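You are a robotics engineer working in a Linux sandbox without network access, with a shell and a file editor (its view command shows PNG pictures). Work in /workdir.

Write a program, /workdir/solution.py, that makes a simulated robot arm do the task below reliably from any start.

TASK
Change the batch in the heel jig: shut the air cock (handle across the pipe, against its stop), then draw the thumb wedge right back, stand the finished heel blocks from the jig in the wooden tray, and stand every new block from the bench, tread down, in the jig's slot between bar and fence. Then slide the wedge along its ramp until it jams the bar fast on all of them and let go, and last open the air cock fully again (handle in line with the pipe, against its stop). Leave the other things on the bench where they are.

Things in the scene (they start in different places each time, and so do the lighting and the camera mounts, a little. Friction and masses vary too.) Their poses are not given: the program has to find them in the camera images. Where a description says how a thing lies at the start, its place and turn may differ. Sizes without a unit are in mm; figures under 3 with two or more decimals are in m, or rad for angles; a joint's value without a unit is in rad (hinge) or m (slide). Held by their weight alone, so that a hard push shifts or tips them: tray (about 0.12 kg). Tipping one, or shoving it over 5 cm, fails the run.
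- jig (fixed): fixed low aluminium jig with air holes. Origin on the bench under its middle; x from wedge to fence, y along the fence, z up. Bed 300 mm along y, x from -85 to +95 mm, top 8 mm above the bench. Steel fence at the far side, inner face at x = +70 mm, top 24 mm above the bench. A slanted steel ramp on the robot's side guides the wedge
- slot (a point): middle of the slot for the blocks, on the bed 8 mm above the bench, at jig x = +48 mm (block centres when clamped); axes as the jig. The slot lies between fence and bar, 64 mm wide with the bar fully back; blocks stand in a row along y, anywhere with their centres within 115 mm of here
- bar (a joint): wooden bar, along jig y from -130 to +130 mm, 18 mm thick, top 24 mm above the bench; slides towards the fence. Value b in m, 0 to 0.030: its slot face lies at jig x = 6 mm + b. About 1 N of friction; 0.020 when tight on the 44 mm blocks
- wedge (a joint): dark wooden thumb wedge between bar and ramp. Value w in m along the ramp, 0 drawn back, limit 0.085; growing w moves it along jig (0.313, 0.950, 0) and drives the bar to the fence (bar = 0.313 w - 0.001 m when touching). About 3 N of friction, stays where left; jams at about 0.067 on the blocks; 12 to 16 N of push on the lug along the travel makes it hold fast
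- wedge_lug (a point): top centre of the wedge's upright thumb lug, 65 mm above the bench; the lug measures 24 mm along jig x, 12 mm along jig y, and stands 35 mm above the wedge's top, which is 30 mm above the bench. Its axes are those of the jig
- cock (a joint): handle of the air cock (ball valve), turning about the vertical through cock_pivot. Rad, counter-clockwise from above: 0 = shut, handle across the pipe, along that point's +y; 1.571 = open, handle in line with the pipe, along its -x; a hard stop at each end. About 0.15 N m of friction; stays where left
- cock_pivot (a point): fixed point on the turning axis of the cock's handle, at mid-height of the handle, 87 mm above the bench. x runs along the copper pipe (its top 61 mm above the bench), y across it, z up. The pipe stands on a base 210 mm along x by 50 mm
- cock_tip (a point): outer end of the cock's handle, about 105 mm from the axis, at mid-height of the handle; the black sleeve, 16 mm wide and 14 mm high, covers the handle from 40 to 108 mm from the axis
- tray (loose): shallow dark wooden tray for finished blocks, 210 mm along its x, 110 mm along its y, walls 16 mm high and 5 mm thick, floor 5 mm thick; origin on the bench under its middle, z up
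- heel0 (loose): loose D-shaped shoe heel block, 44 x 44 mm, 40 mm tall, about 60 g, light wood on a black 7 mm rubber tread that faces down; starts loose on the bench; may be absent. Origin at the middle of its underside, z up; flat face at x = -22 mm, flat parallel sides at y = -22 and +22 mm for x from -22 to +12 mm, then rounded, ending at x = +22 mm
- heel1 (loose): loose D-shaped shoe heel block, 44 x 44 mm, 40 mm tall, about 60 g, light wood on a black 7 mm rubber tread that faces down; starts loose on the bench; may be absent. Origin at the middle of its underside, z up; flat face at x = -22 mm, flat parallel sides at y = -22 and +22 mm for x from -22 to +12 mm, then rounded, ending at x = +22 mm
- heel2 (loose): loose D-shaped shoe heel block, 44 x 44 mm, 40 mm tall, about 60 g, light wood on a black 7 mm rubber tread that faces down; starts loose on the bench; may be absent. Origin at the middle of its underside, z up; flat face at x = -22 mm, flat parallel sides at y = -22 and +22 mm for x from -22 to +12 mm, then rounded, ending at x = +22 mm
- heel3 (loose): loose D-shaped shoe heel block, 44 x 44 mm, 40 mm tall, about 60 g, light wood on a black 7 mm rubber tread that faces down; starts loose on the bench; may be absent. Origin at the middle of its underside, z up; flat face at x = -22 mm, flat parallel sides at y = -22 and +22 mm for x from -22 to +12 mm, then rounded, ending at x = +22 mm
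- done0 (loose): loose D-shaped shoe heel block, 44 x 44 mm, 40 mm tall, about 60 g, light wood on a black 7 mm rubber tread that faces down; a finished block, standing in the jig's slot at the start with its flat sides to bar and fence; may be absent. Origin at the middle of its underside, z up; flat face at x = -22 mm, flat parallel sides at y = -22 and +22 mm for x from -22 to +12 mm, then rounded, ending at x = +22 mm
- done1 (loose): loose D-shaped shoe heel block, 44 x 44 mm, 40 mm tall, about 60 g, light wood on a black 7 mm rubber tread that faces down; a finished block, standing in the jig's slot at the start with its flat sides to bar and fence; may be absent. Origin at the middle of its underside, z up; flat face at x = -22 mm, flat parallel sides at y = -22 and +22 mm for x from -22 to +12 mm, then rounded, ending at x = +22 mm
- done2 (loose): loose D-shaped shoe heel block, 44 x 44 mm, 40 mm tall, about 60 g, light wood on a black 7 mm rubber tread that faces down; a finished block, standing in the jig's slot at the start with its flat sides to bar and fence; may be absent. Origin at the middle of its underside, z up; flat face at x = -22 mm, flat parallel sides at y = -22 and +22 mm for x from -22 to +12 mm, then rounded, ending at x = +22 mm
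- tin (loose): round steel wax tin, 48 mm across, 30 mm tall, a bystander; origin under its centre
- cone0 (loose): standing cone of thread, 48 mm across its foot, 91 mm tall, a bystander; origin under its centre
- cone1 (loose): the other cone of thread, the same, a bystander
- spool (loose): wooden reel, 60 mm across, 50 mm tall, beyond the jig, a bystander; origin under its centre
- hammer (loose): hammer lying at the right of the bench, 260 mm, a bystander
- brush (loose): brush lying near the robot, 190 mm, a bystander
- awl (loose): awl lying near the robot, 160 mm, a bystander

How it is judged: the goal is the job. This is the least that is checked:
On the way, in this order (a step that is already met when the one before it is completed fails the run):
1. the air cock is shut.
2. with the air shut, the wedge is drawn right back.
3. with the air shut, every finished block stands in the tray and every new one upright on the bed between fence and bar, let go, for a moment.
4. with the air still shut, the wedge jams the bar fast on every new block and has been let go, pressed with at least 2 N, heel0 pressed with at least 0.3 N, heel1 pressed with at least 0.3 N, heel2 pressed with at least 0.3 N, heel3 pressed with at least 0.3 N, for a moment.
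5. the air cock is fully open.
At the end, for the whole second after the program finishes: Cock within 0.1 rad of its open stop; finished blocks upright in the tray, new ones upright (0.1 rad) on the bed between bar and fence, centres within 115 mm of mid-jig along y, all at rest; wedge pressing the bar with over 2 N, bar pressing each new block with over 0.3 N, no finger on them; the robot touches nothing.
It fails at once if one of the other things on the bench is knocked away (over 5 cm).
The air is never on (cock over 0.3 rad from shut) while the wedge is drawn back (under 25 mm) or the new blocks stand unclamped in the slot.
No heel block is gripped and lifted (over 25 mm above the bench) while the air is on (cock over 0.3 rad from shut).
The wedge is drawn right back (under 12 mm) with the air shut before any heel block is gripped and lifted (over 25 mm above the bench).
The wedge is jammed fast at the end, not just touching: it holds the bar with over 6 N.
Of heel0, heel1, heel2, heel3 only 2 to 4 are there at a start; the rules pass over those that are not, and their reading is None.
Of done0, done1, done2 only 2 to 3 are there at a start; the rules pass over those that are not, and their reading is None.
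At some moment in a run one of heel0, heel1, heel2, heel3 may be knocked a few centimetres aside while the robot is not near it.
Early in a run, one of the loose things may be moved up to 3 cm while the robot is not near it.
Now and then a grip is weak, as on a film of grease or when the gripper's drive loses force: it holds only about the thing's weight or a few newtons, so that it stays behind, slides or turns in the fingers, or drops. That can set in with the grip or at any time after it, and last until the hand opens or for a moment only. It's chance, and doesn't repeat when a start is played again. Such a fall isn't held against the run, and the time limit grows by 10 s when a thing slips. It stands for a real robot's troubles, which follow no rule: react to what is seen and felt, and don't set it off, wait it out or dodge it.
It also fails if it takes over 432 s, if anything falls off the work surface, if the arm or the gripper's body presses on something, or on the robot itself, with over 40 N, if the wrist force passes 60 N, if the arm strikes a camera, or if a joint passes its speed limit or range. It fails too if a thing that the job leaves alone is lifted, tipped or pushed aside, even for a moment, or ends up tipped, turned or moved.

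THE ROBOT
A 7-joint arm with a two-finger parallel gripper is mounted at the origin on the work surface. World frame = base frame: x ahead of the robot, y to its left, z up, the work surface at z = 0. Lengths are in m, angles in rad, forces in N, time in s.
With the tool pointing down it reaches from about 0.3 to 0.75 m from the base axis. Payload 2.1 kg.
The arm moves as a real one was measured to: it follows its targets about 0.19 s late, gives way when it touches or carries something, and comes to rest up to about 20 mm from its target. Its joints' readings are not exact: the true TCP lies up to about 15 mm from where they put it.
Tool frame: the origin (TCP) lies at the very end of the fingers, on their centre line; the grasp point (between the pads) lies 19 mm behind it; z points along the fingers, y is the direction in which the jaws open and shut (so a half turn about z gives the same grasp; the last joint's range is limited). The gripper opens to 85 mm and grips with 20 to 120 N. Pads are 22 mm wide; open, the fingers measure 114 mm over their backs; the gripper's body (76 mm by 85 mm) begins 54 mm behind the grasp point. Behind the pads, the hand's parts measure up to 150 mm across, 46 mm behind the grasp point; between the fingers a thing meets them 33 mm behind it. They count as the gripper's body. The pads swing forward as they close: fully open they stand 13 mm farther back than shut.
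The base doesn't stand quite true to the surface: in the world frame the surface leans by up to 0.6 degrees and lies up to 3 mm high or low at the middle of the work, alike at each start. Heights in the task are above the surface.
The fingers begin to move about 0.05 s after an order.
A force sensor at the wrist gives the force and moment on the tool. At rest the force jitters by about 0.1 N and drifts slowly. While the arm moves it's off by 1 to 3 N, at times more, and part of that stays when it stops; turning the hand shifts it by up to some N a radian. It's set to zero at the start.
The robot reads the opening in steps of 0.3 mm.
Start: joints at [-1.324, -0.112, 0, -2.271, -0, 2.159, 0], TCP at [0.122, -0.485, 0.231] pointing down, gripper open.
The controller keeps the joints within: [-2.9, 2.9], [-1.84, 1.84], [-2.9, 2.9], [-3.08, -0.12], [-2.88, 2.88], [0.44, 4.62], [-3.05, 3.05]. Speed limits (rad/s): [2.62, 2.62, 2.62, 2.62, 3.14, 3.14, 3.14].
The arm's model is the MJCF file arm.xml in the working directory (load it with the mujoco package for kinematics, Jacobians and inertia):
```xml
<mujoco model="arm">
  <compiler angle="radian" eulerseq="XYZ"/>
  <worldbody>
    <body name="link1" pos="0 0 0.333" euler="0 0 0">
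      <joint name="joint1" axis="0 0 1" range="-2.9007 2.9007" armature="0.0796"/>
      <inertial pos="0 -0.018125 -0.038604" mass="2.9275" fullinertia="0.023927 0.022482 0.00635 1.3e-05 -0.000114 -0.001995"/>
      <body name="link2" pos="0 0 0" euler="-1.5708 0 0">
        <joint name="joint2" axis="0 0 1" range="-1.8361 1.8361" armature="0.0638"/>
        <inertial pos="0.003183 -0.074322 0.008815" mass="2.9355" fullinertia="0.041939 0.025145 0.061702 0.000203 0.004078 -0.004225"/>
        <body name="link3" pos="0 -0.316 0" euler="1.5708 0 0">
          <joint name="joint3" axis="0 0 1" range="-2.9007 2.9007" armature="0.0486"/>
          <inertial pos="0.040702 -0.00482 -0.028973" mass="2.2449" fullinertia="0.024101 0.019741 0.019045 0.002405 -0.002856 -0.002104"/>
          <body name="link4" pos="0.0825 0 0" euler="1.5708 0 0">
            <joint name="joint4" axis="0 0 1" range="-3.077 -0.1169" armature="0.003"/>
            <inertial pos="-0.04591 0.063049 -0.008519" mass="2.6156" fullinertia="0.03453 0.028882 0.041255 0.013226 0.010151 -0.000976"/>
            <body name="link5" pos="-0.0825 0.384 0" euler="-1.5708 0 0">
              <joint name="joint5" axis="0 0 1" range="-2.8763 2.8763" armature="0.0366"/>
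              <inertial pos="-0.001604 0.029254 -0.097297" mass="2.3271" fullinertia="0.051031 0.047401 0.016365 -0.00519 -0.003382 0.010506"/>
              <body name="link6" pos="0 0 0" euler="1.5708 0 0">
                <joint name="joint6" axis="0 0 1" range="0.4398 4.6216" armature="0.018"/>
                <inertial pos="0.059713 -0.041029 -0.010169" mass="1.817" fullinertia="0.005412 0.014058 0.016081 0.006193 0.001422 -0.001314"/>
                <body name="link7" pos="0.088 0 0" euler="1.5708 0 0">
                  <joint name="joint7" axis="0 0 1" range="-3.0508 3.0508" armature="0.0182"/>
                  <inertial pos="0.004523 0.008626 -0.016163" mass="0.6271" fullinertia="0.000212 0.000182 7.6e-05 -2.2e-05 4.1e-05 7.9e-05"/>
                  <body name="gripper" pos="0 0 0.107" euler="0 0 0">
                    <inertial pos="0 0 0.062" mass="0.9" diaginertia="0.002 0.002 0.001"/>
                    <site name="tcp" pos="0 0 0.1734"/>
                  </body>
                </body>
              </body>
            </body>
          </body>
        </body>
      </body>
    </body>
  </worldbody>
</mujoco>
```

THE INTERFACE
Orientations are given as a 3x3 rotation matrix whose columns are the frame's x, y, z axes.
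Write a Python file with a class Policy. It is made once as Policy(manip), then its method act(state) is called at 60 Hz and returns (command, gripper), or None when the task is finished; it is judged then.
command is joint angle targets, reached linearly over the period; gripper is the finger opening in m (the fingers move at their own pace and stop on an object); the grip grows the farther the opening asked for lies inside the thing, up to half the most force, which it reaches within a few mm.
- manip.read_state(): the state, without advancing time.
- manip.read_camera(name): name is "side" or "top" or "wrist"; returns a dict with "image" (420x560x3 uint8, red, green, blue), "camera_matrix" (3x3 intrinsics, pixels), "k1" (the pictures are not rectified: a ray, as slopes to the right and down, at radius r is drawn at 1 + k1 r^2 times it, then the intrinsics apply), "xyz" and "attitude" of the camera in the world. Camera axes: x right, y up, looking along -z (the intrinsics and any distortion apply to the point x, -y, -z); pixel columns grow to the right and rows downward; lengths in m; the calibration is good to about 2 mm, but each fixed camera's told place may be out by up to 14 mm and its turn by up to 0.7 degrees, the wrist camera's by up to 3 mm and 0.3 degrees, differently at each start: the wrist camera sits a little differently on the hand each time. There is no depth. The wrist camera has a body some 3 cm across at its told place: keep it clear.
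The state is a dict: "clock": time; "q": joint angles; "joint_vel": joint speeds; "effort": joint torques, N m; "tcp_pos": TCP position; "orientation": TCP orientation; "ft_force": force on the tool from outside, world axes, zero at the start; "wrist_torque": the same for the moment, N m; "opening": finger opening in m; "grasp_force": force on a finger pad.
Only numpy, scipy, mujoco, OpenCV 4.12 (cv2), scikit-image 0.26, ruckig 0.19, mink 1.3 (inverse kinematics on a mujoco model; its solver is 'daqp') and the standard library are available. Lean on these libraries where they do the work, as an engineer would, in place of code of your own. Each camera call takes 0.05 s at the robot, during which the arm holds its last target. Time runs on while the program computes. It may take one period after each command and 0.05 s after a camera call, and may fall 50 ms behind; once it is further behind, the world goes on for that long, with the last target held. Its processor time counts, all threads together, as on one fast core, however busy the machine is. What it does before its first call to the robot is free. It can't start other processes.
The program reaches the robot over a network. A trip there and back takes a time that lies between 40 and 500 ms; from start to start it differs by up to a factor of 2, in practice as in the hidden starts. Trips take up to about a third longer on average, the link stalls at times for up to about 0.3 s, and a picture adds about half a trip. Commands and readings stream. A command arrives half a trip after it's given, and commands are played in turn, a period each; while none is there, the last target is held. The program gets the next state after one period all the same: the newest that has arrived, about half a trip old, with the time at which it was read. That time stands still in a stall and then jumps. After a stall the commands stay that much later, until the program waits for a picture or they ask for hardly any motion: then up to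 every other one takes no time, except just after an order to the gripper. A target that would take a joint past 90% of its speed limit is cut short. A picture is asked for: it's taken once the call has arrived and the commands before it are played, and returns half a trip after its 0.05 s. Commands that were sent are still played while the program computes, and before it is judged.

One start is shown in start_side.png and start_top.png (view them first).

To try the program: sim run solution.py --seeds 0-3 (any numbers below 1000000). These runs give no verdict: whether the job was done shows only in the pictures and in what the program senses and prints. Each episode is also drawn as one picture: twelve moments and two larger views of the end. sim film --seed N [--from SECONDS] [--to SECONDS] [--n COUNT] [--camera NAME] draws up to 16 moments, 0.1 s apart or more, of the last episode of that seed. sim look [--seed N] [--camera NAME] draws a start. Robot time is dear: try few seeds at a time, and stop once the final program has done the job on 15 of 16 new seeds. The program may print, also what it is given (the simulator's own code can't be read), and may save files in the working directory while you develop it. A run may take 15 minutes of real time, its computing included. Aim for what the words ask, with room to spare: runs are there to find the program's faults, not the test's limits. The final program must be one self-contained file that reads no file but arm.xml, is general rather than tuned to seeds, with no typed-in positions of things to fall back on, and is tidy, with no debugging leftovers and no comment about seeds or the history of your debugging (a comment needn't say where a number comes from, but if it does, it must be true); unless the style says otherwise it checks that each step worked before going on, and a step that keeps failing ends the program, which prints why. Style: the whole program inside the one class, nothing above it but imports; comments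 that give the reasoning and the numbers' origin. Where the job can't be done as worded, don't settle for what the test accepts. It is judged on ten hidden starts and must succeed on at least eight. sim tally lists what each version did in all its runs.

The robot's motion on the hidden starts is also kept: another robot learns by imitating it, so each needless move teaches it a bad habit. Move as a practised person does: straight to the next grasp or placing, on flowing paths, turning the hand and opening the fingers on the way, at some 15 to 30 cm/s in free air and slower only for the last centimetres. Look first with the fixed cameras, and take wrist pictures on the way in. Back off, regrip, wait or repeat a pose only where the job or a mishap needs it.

View /workdir/start_side.png

View /workdir/start_top.png

```bash
cd /workdir; ls -la; sim --help; sim run --help; sim look --help; sim film --help; nproc; python -V
```

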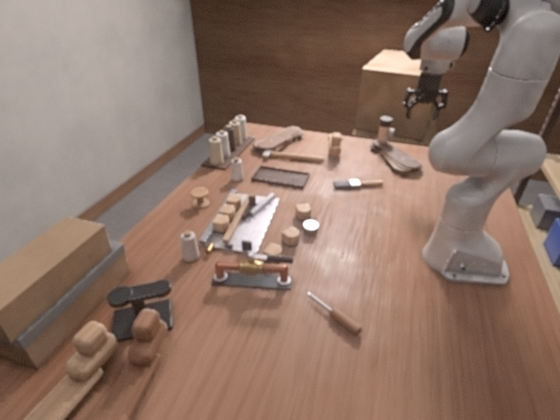

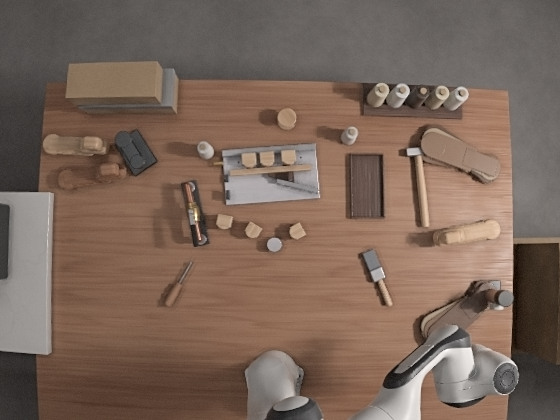

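```text
total 612
drwxr-xr-x  3 agent agent   4096 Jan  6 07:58 .
drwxr-xr-x 23 root  root    4096 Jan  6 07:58 ..
-rw-r--r--  1 agent agent   2521 Jan  1  1970 arm.xml
drwxr-xr-x  2 agent agent   4096 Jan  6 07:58 pics
-rw-r--r--  1 agent agent 296361 Jan  1  1970 start_side.png
-rw-r--r--  1 agent agent 307532 Jan  1  1970 start_top.png
usage: sim [-h] {run,look,film,tally} ...

positional arguments:
  {run,look,film,tally}

options:
  -h, --help            show this help message and exit
usage: sim run [-h] [--seeds SEEDS] [--film] program

positional arguments:
  program

options:
  -h, --help     show this help message and exit
  --seeds SEEDS
  --film
usage: sim look [-h] [--seed SEED] [--camera CAMERA]

options:
  -h, --help       show this help message and exit
  --seed SEED
  --camera CAMERA
usage: sim film [-h] [--seed SEED] [--from START] [--to STOP] [--n N]
                [--camera CAMERA]

options:
  -h, --help       show this help message and exit
  --seed SEED
  --from START
  --to STOP
  --n N
  --camera CAMERA
4
Python 3.13.15
```

```bash
cd /workdir; for s in 0 1 2 3; do sim look --seed $s --camera top; done; sim look --seed 0; ls -la pics; sim tally
```

```text
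picture: /workdir/pics/look_1.png
picture: /workdir/pics/look_2.png
picture: /workdir/pics/look_3.png
picture: /workdir/pics/look_4.png
picture: /workdir/pics/look_5.png
total 1504
drwxr-xr-x 2 agent agent   4096 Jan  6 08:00 .
drwxr-xr-x 3 agent agent   4096 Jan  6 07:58 ..
-rw-r--r-- 1 agent agent 307089 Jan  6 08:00 look_1.png
-rw-r--r-- 1 agent agent 304917 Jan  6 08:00 look_2.png
-rw-r--r-- 1 agent agent 309302 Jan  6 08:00 look_3.png
-rw-r--r-- 1 agent agent 305550 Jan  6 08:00 look_4.png
-rw-r--r-- 1 agent agent 296874 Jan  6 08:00 look_5.png
no runs yet
```

```bash
cd /workdir; for s in 4 5 6 7 8 9 10 11; do sim look --seed $s --camera top; done; sim look --seed 0 --camera wrist; python -c "
import cv2,numpy as np
ims=[cv2.imread(f'pics/look_{i}.png') for i in [1,2,3,4,6,7,8,9,10,11,12,13]]
print(ims[0].shape)
c=[cv2.resize(i[70:330,130:450],None,fx=2,fy=2,interpolation=cv2.INTER_CUBIC) for i in ims]
cv2.imwrite('m1.png',np.vstack([np.hstack(c[0:3]),np.hstack(c[3:6])]))
cv2.imwrite('m2.png',np.vstack([np.hstack(c[6:9]),np.hstack(c[9:12])]))
"
```

View /workdir/m1.png

View /workdir/m2.png

View /workdir/pics/look_14.png

```text
picture: /workdir/pics/look_6.png
picture: /workdir/pics/look_7.png
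picture: /workdir/pics/look_8.png
picture: /workdir/pics/look_9.png
picture: /workdir/pics/look_10.png
picture: /workdir/pics/look_11.png
picture: /workdir/pics/look_12.png
picture: /workdir/pics/look_13.png
picture: /workdir/pics/look_14.png
(420, 560, 3)
```

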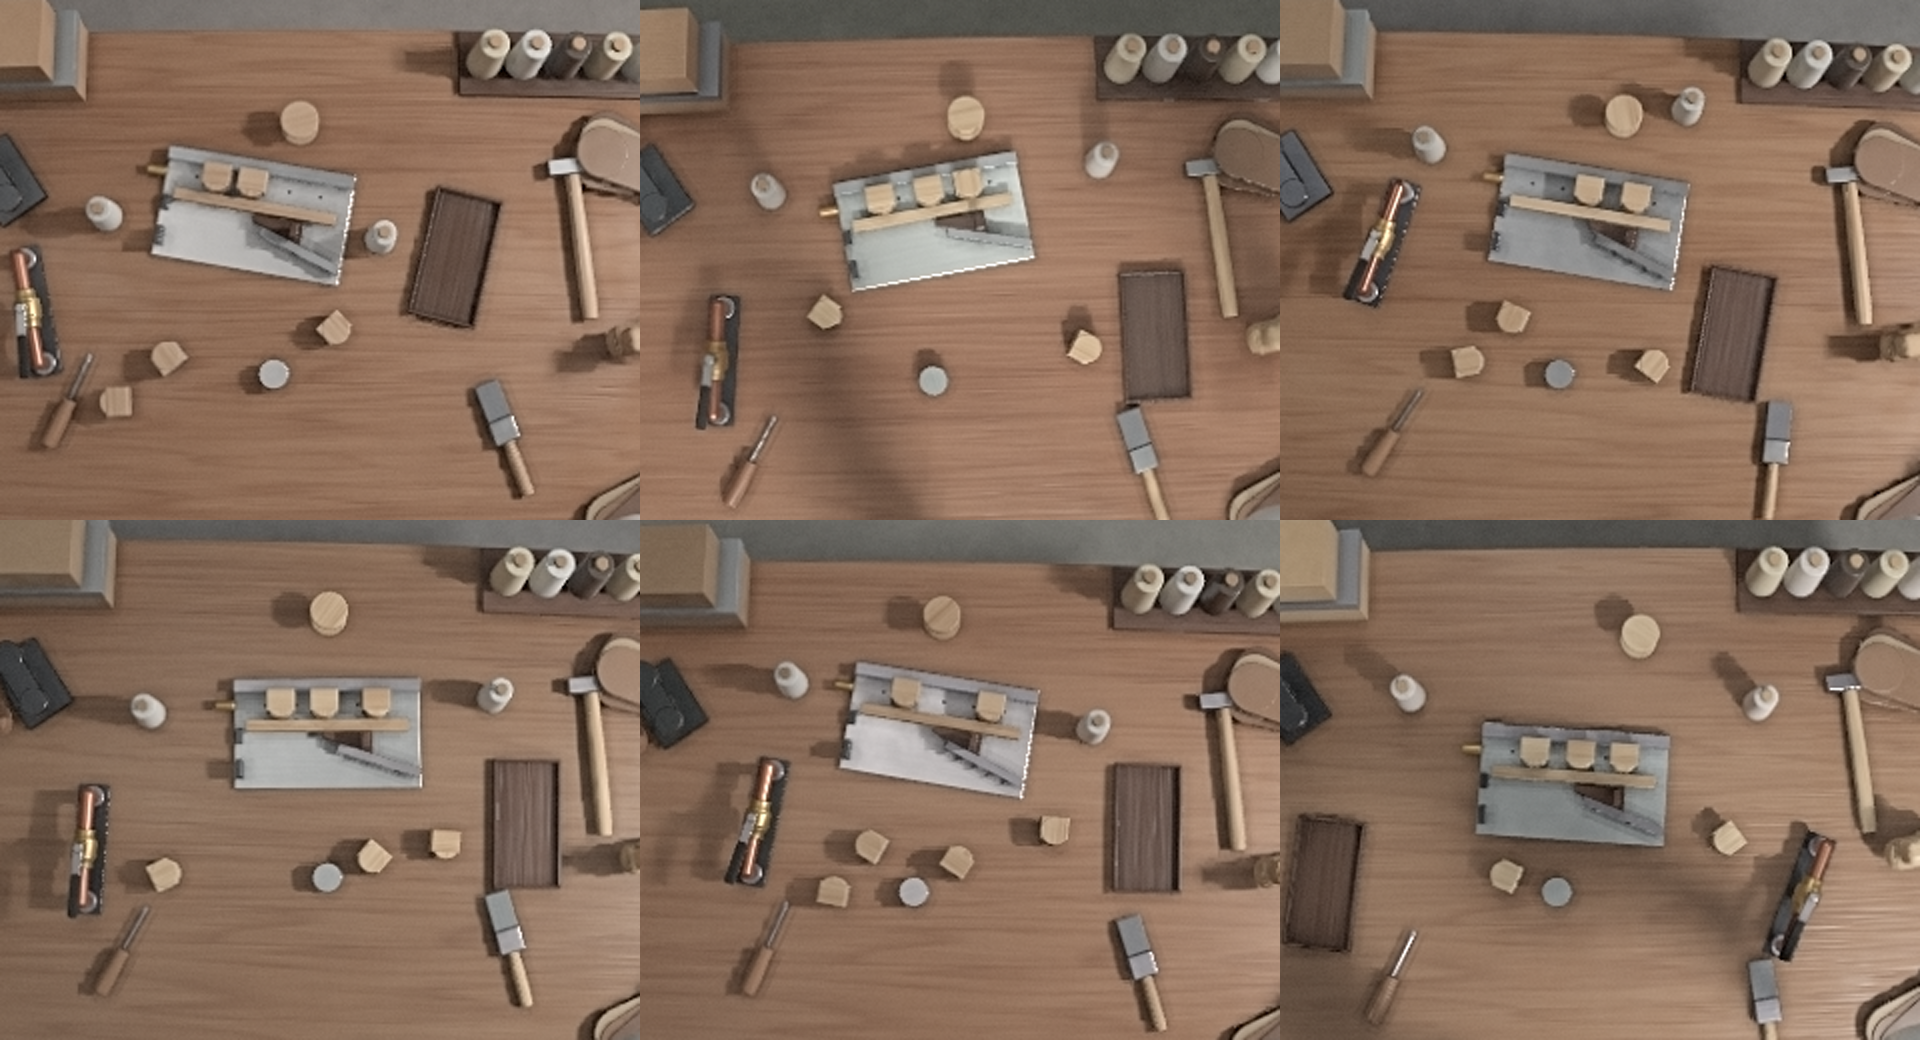

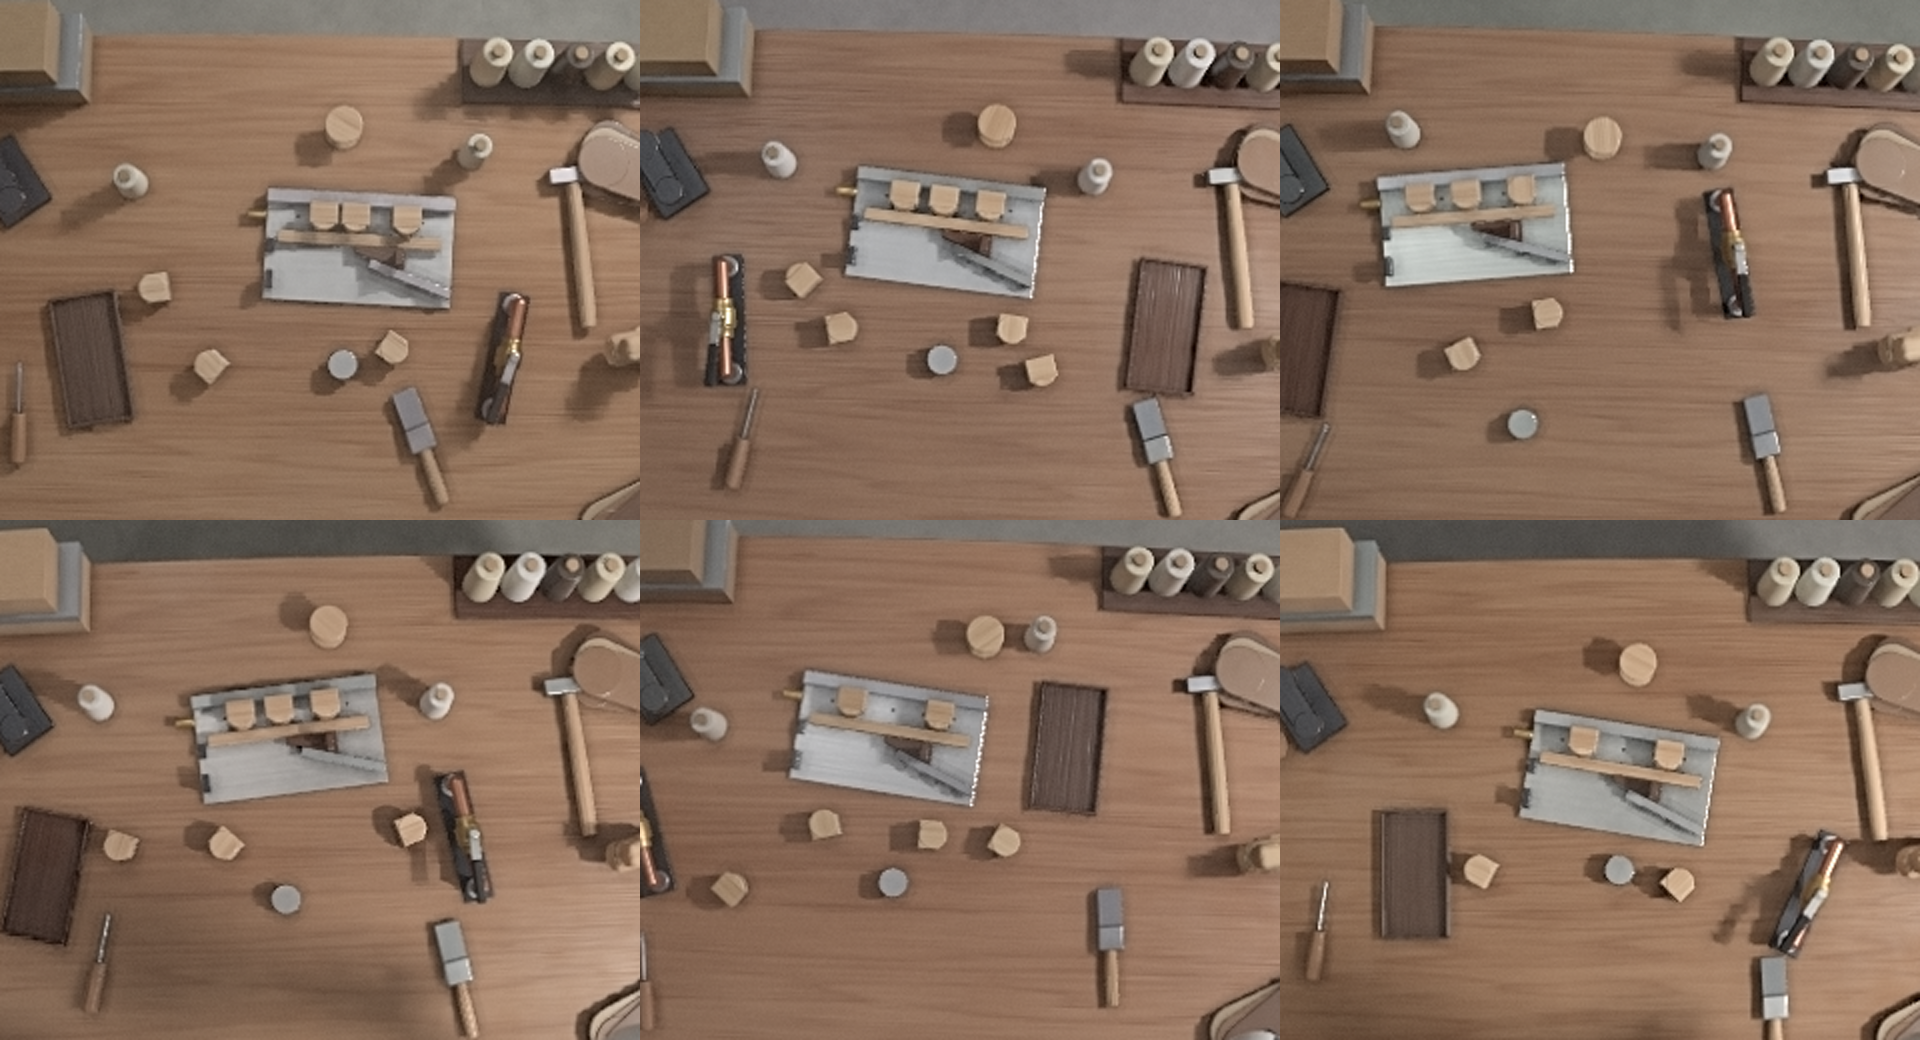

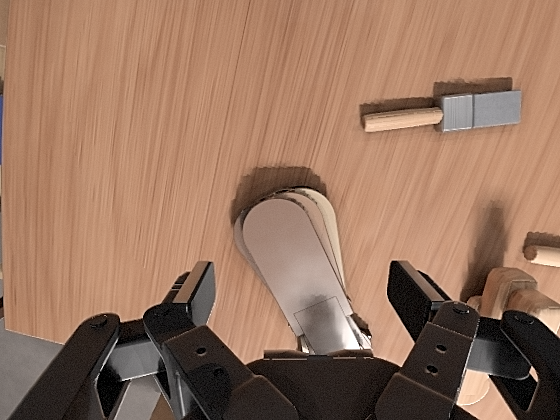

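```bash
mkdir -p /workdir/dev /workdir/data; cd /workdir; cat > dev/explore.py <<'EOF'
import numpy as np, mujoco, pickle, time
from scipy.spatial.transform import Rotation as Rot
class Policy:
    def __init__(s, manip):
        s.manip=manip; s.m=mujoco.MjModel.from_xml_path('arm.xml'); s.d=mujoco.MjData(s.m)
        s.log=[]; s.pics=[]; s.gen=None; s.g=0.085
    def fk(s,q):
        s.d.qpos[:]=q; mujoco.mj_kinematics(s.m,s.d); mujoco.mj_comPos(s.m,s.d)
        J=np.zeros((6,7)); mujoco.mj_jacSite(s.m,s.d,J[:3],J[3:],0)
        return s.d.site_xpos[0].copy(), s.d.site_xmat[0].reshape(3,3).copy(), J
    def ik(s,p,yaw,q):
        R=Rot.from_euler('z',yaw).as_matrix()@np.diag([1,-1,-1.]); q=q.copy()
        for i in range(3):
            P,M,J=s.fk(q); e=np.r_[p-P,Rot.from_matrix(R@M.T).as_rotvec()]
            idx=[0,1,3,4,5,6]; q[idx]+=np.linalg.solve(J[:,idx],e)
        return q
    def move(s,p,yaw,T):
        a=s.x.copy(); b=np.r_[p,yaw]; n=int(T*60)
        for i in range(1,n+1):
            u=i/n; u=u**3*(10-15*u+6*u*u); s.x=a+(b-a)*u; s.q=s.ik(s.x[:3],s.x[3],s.q); yield
    def wait(s,T):
        for i in range(int(T*60)): yield
    def pic(s,n):
        c=s.manip.read_camera(n); s.pics.append((n,c,s.manip.read_state(),len(s.log)))
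    def run(s):
        s.q=np.array(s.s['q']); P,M,_=s.fk(s.q); s.x=np.r_[P,np.arctan2(M[1,0],M[0,0])]
        print(s.s, s.x)
        for n in ['top','side','wrist']: s.pic(n)
        yield from s.move([0.42,-0.25,0.25],0,2.5); yield from s.wait(1); s.pic('wrist')
        for p,y in [([0.5,0,0.25],0),([0.5,0,0.15],0),([0.55,0,0.15],1.57),([0.55,0.,0.13],-1.57),([0.42,0.33,0.2],0),([0.42,0.33,0.16],1.57),([0.38,0.15,0.12],0.5),([0.38,-0.1,0.12],-0.5),([0.45,-0.3,0.15],-1.57)]:
            yield from s.move(p,y,2.2); yield from s.wait(1); s.pic('wrist')
        s.pic('top'); s.pic('side')
        for g in [0.06,0.044,0.016,0]:
            s.g=g; yield from s.wait(1); s.pic('wrist')
        for d in [(0.03,0,0),(-0.03,0,0),(0,0.03,0),(0,-0.03,0),(0,0,0.03),(0,0,-0.03)]:
            yield from s.move(s.x[:3]+d,s.x[3],1.5); yield from s.wait(.6)
        pickle.dump((s.log,s.pics),open('data/ex_%d.pkl'%int(time.time()*10),'wb'))
    def act(s,st):
        s.s=st
        if s.gen is None: s.gen=s.run()
        try: next(s.gen)
        except StopIteration: return None
        s.log.append((st,s.q.copy(),s.g)); return s.q,s.g
EOF
time sim run dev/explore.py --seeds 0-1; ls data pics
```

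```text
seed 0: ran (56.58 s, 0.08 s of it while the program computed)
  peaks (forces smoothed over 0.04 s; joint_speed as a share of its limit): {'wrist_N': 1.16, 'joint_speed': 0.65}
  printed:
    {'clock': 0.0, 'q': array([-1.32400589e+00, -1.06392138e-01,  1.12638988e-05, -2.27041775e+00,
           -3.26386189e-07,  2.15904959e+00,  1.08630727e-05]), 'joint_vel': array([-0.00337699, -0.00165302, -0.00292861, -0.00058379,  0.00133999,
            0.00510589,  0.00151947]), 'effort': array([-8.34156689e-02, -2.76279821e+01, -1.90091435e-01,  2.32331596e+01,
            6.57895452e-01,  2.50908859e+00,  4.02453404e-03]), 'tcp_pos': array([ 0.12205183, -0.48445301,  0.22887173]), 'orientation': array([[ 2.44290381e-01, -9.69701361e-01, -1.21707981e-03],
           [-9.69689357e-01, -2.44293413e-01,  4.82486675e-03],
           [-4.97600443e-03,  1.52080518e-06, -9.99987620e-01]]), 'ft_force': array([0., 0., 0.]), 'wrist_torque': array([-0.00429144, -0.00277586, -0.006455  ]), 'grasp_force': 0.0, 'opening': 0.08527299999999999} [ 0.12205583 -0.484452    0.22887173 -1.32400458]
seed 1: ran (56.72 s, 0.05 s of it while the program computed)
  peaks (forces smoothed over 0.04 s; joint_speed as a share of its limit): {'wrist_N': 0.87, 'joint_speed': 0.65}
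  printed:
    {'clock': 0.0, 'q': array([-1.32399877e+00, -1.06385615e-01,  1.33760341e-06, -2.27042483e+00,
            1.68428273e-06,  2.15906841e+00, -3.20562410e-06]), 'joint_vel': array([-0.00288146, -0.00039454,  0.00353661,  0.00234777,  0.00176536,
            0.00253367,  0.00249031]), 'effort': array([-8.26721604e-02, -2.76224497e+01, -1.87431804e-01,  2.32397453e+01,
            6.62823652e-01,  2.51121343e+00,  3.93791139e-03]), 'tcp_pos': array([ 0.12205135, -0.48445476,  0.2288669 ]), 'orientation': array([[ 2.44300284e-01, -9.69698871e-01, -1.21314745e-03],
           [-9.69686889e-01, -2.44303296e-01,  4.82047564e-03],
           [-4.97078571e-03, -1.27039385e-06, -9.99987646e-01]]), 'ft_force': array([0., 0., 0.]), 'wrist_torque': array([ 0.00636986, -0.01457394,  0.00431185]), 'grasp_force': 0.0, 'opening': 0.08527299999999999} [ 0.12205535 -0.48445375  0.2288669  -1.32399437]
seed 0 drawn, picture: /workdir/pics/film_2_0.png
seed 1 drawn, picture: /workdir/pics/film_2_1.png
2 run
data:
ex_17992225510.pkl
ex_17992225538.pkl

pics:
film_2_0.png
film_2_1.png
look_1.png
look_10.png
look_11.png
look_12.png
look_13.png
look_14.png
look_2.png
look_3.png
look_4.png
look_5.png
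look_6.png
look_7.png
look_8.png
look_9.png

real	1m12.696s
user	0m0.027s
sys	0m0.002s
```

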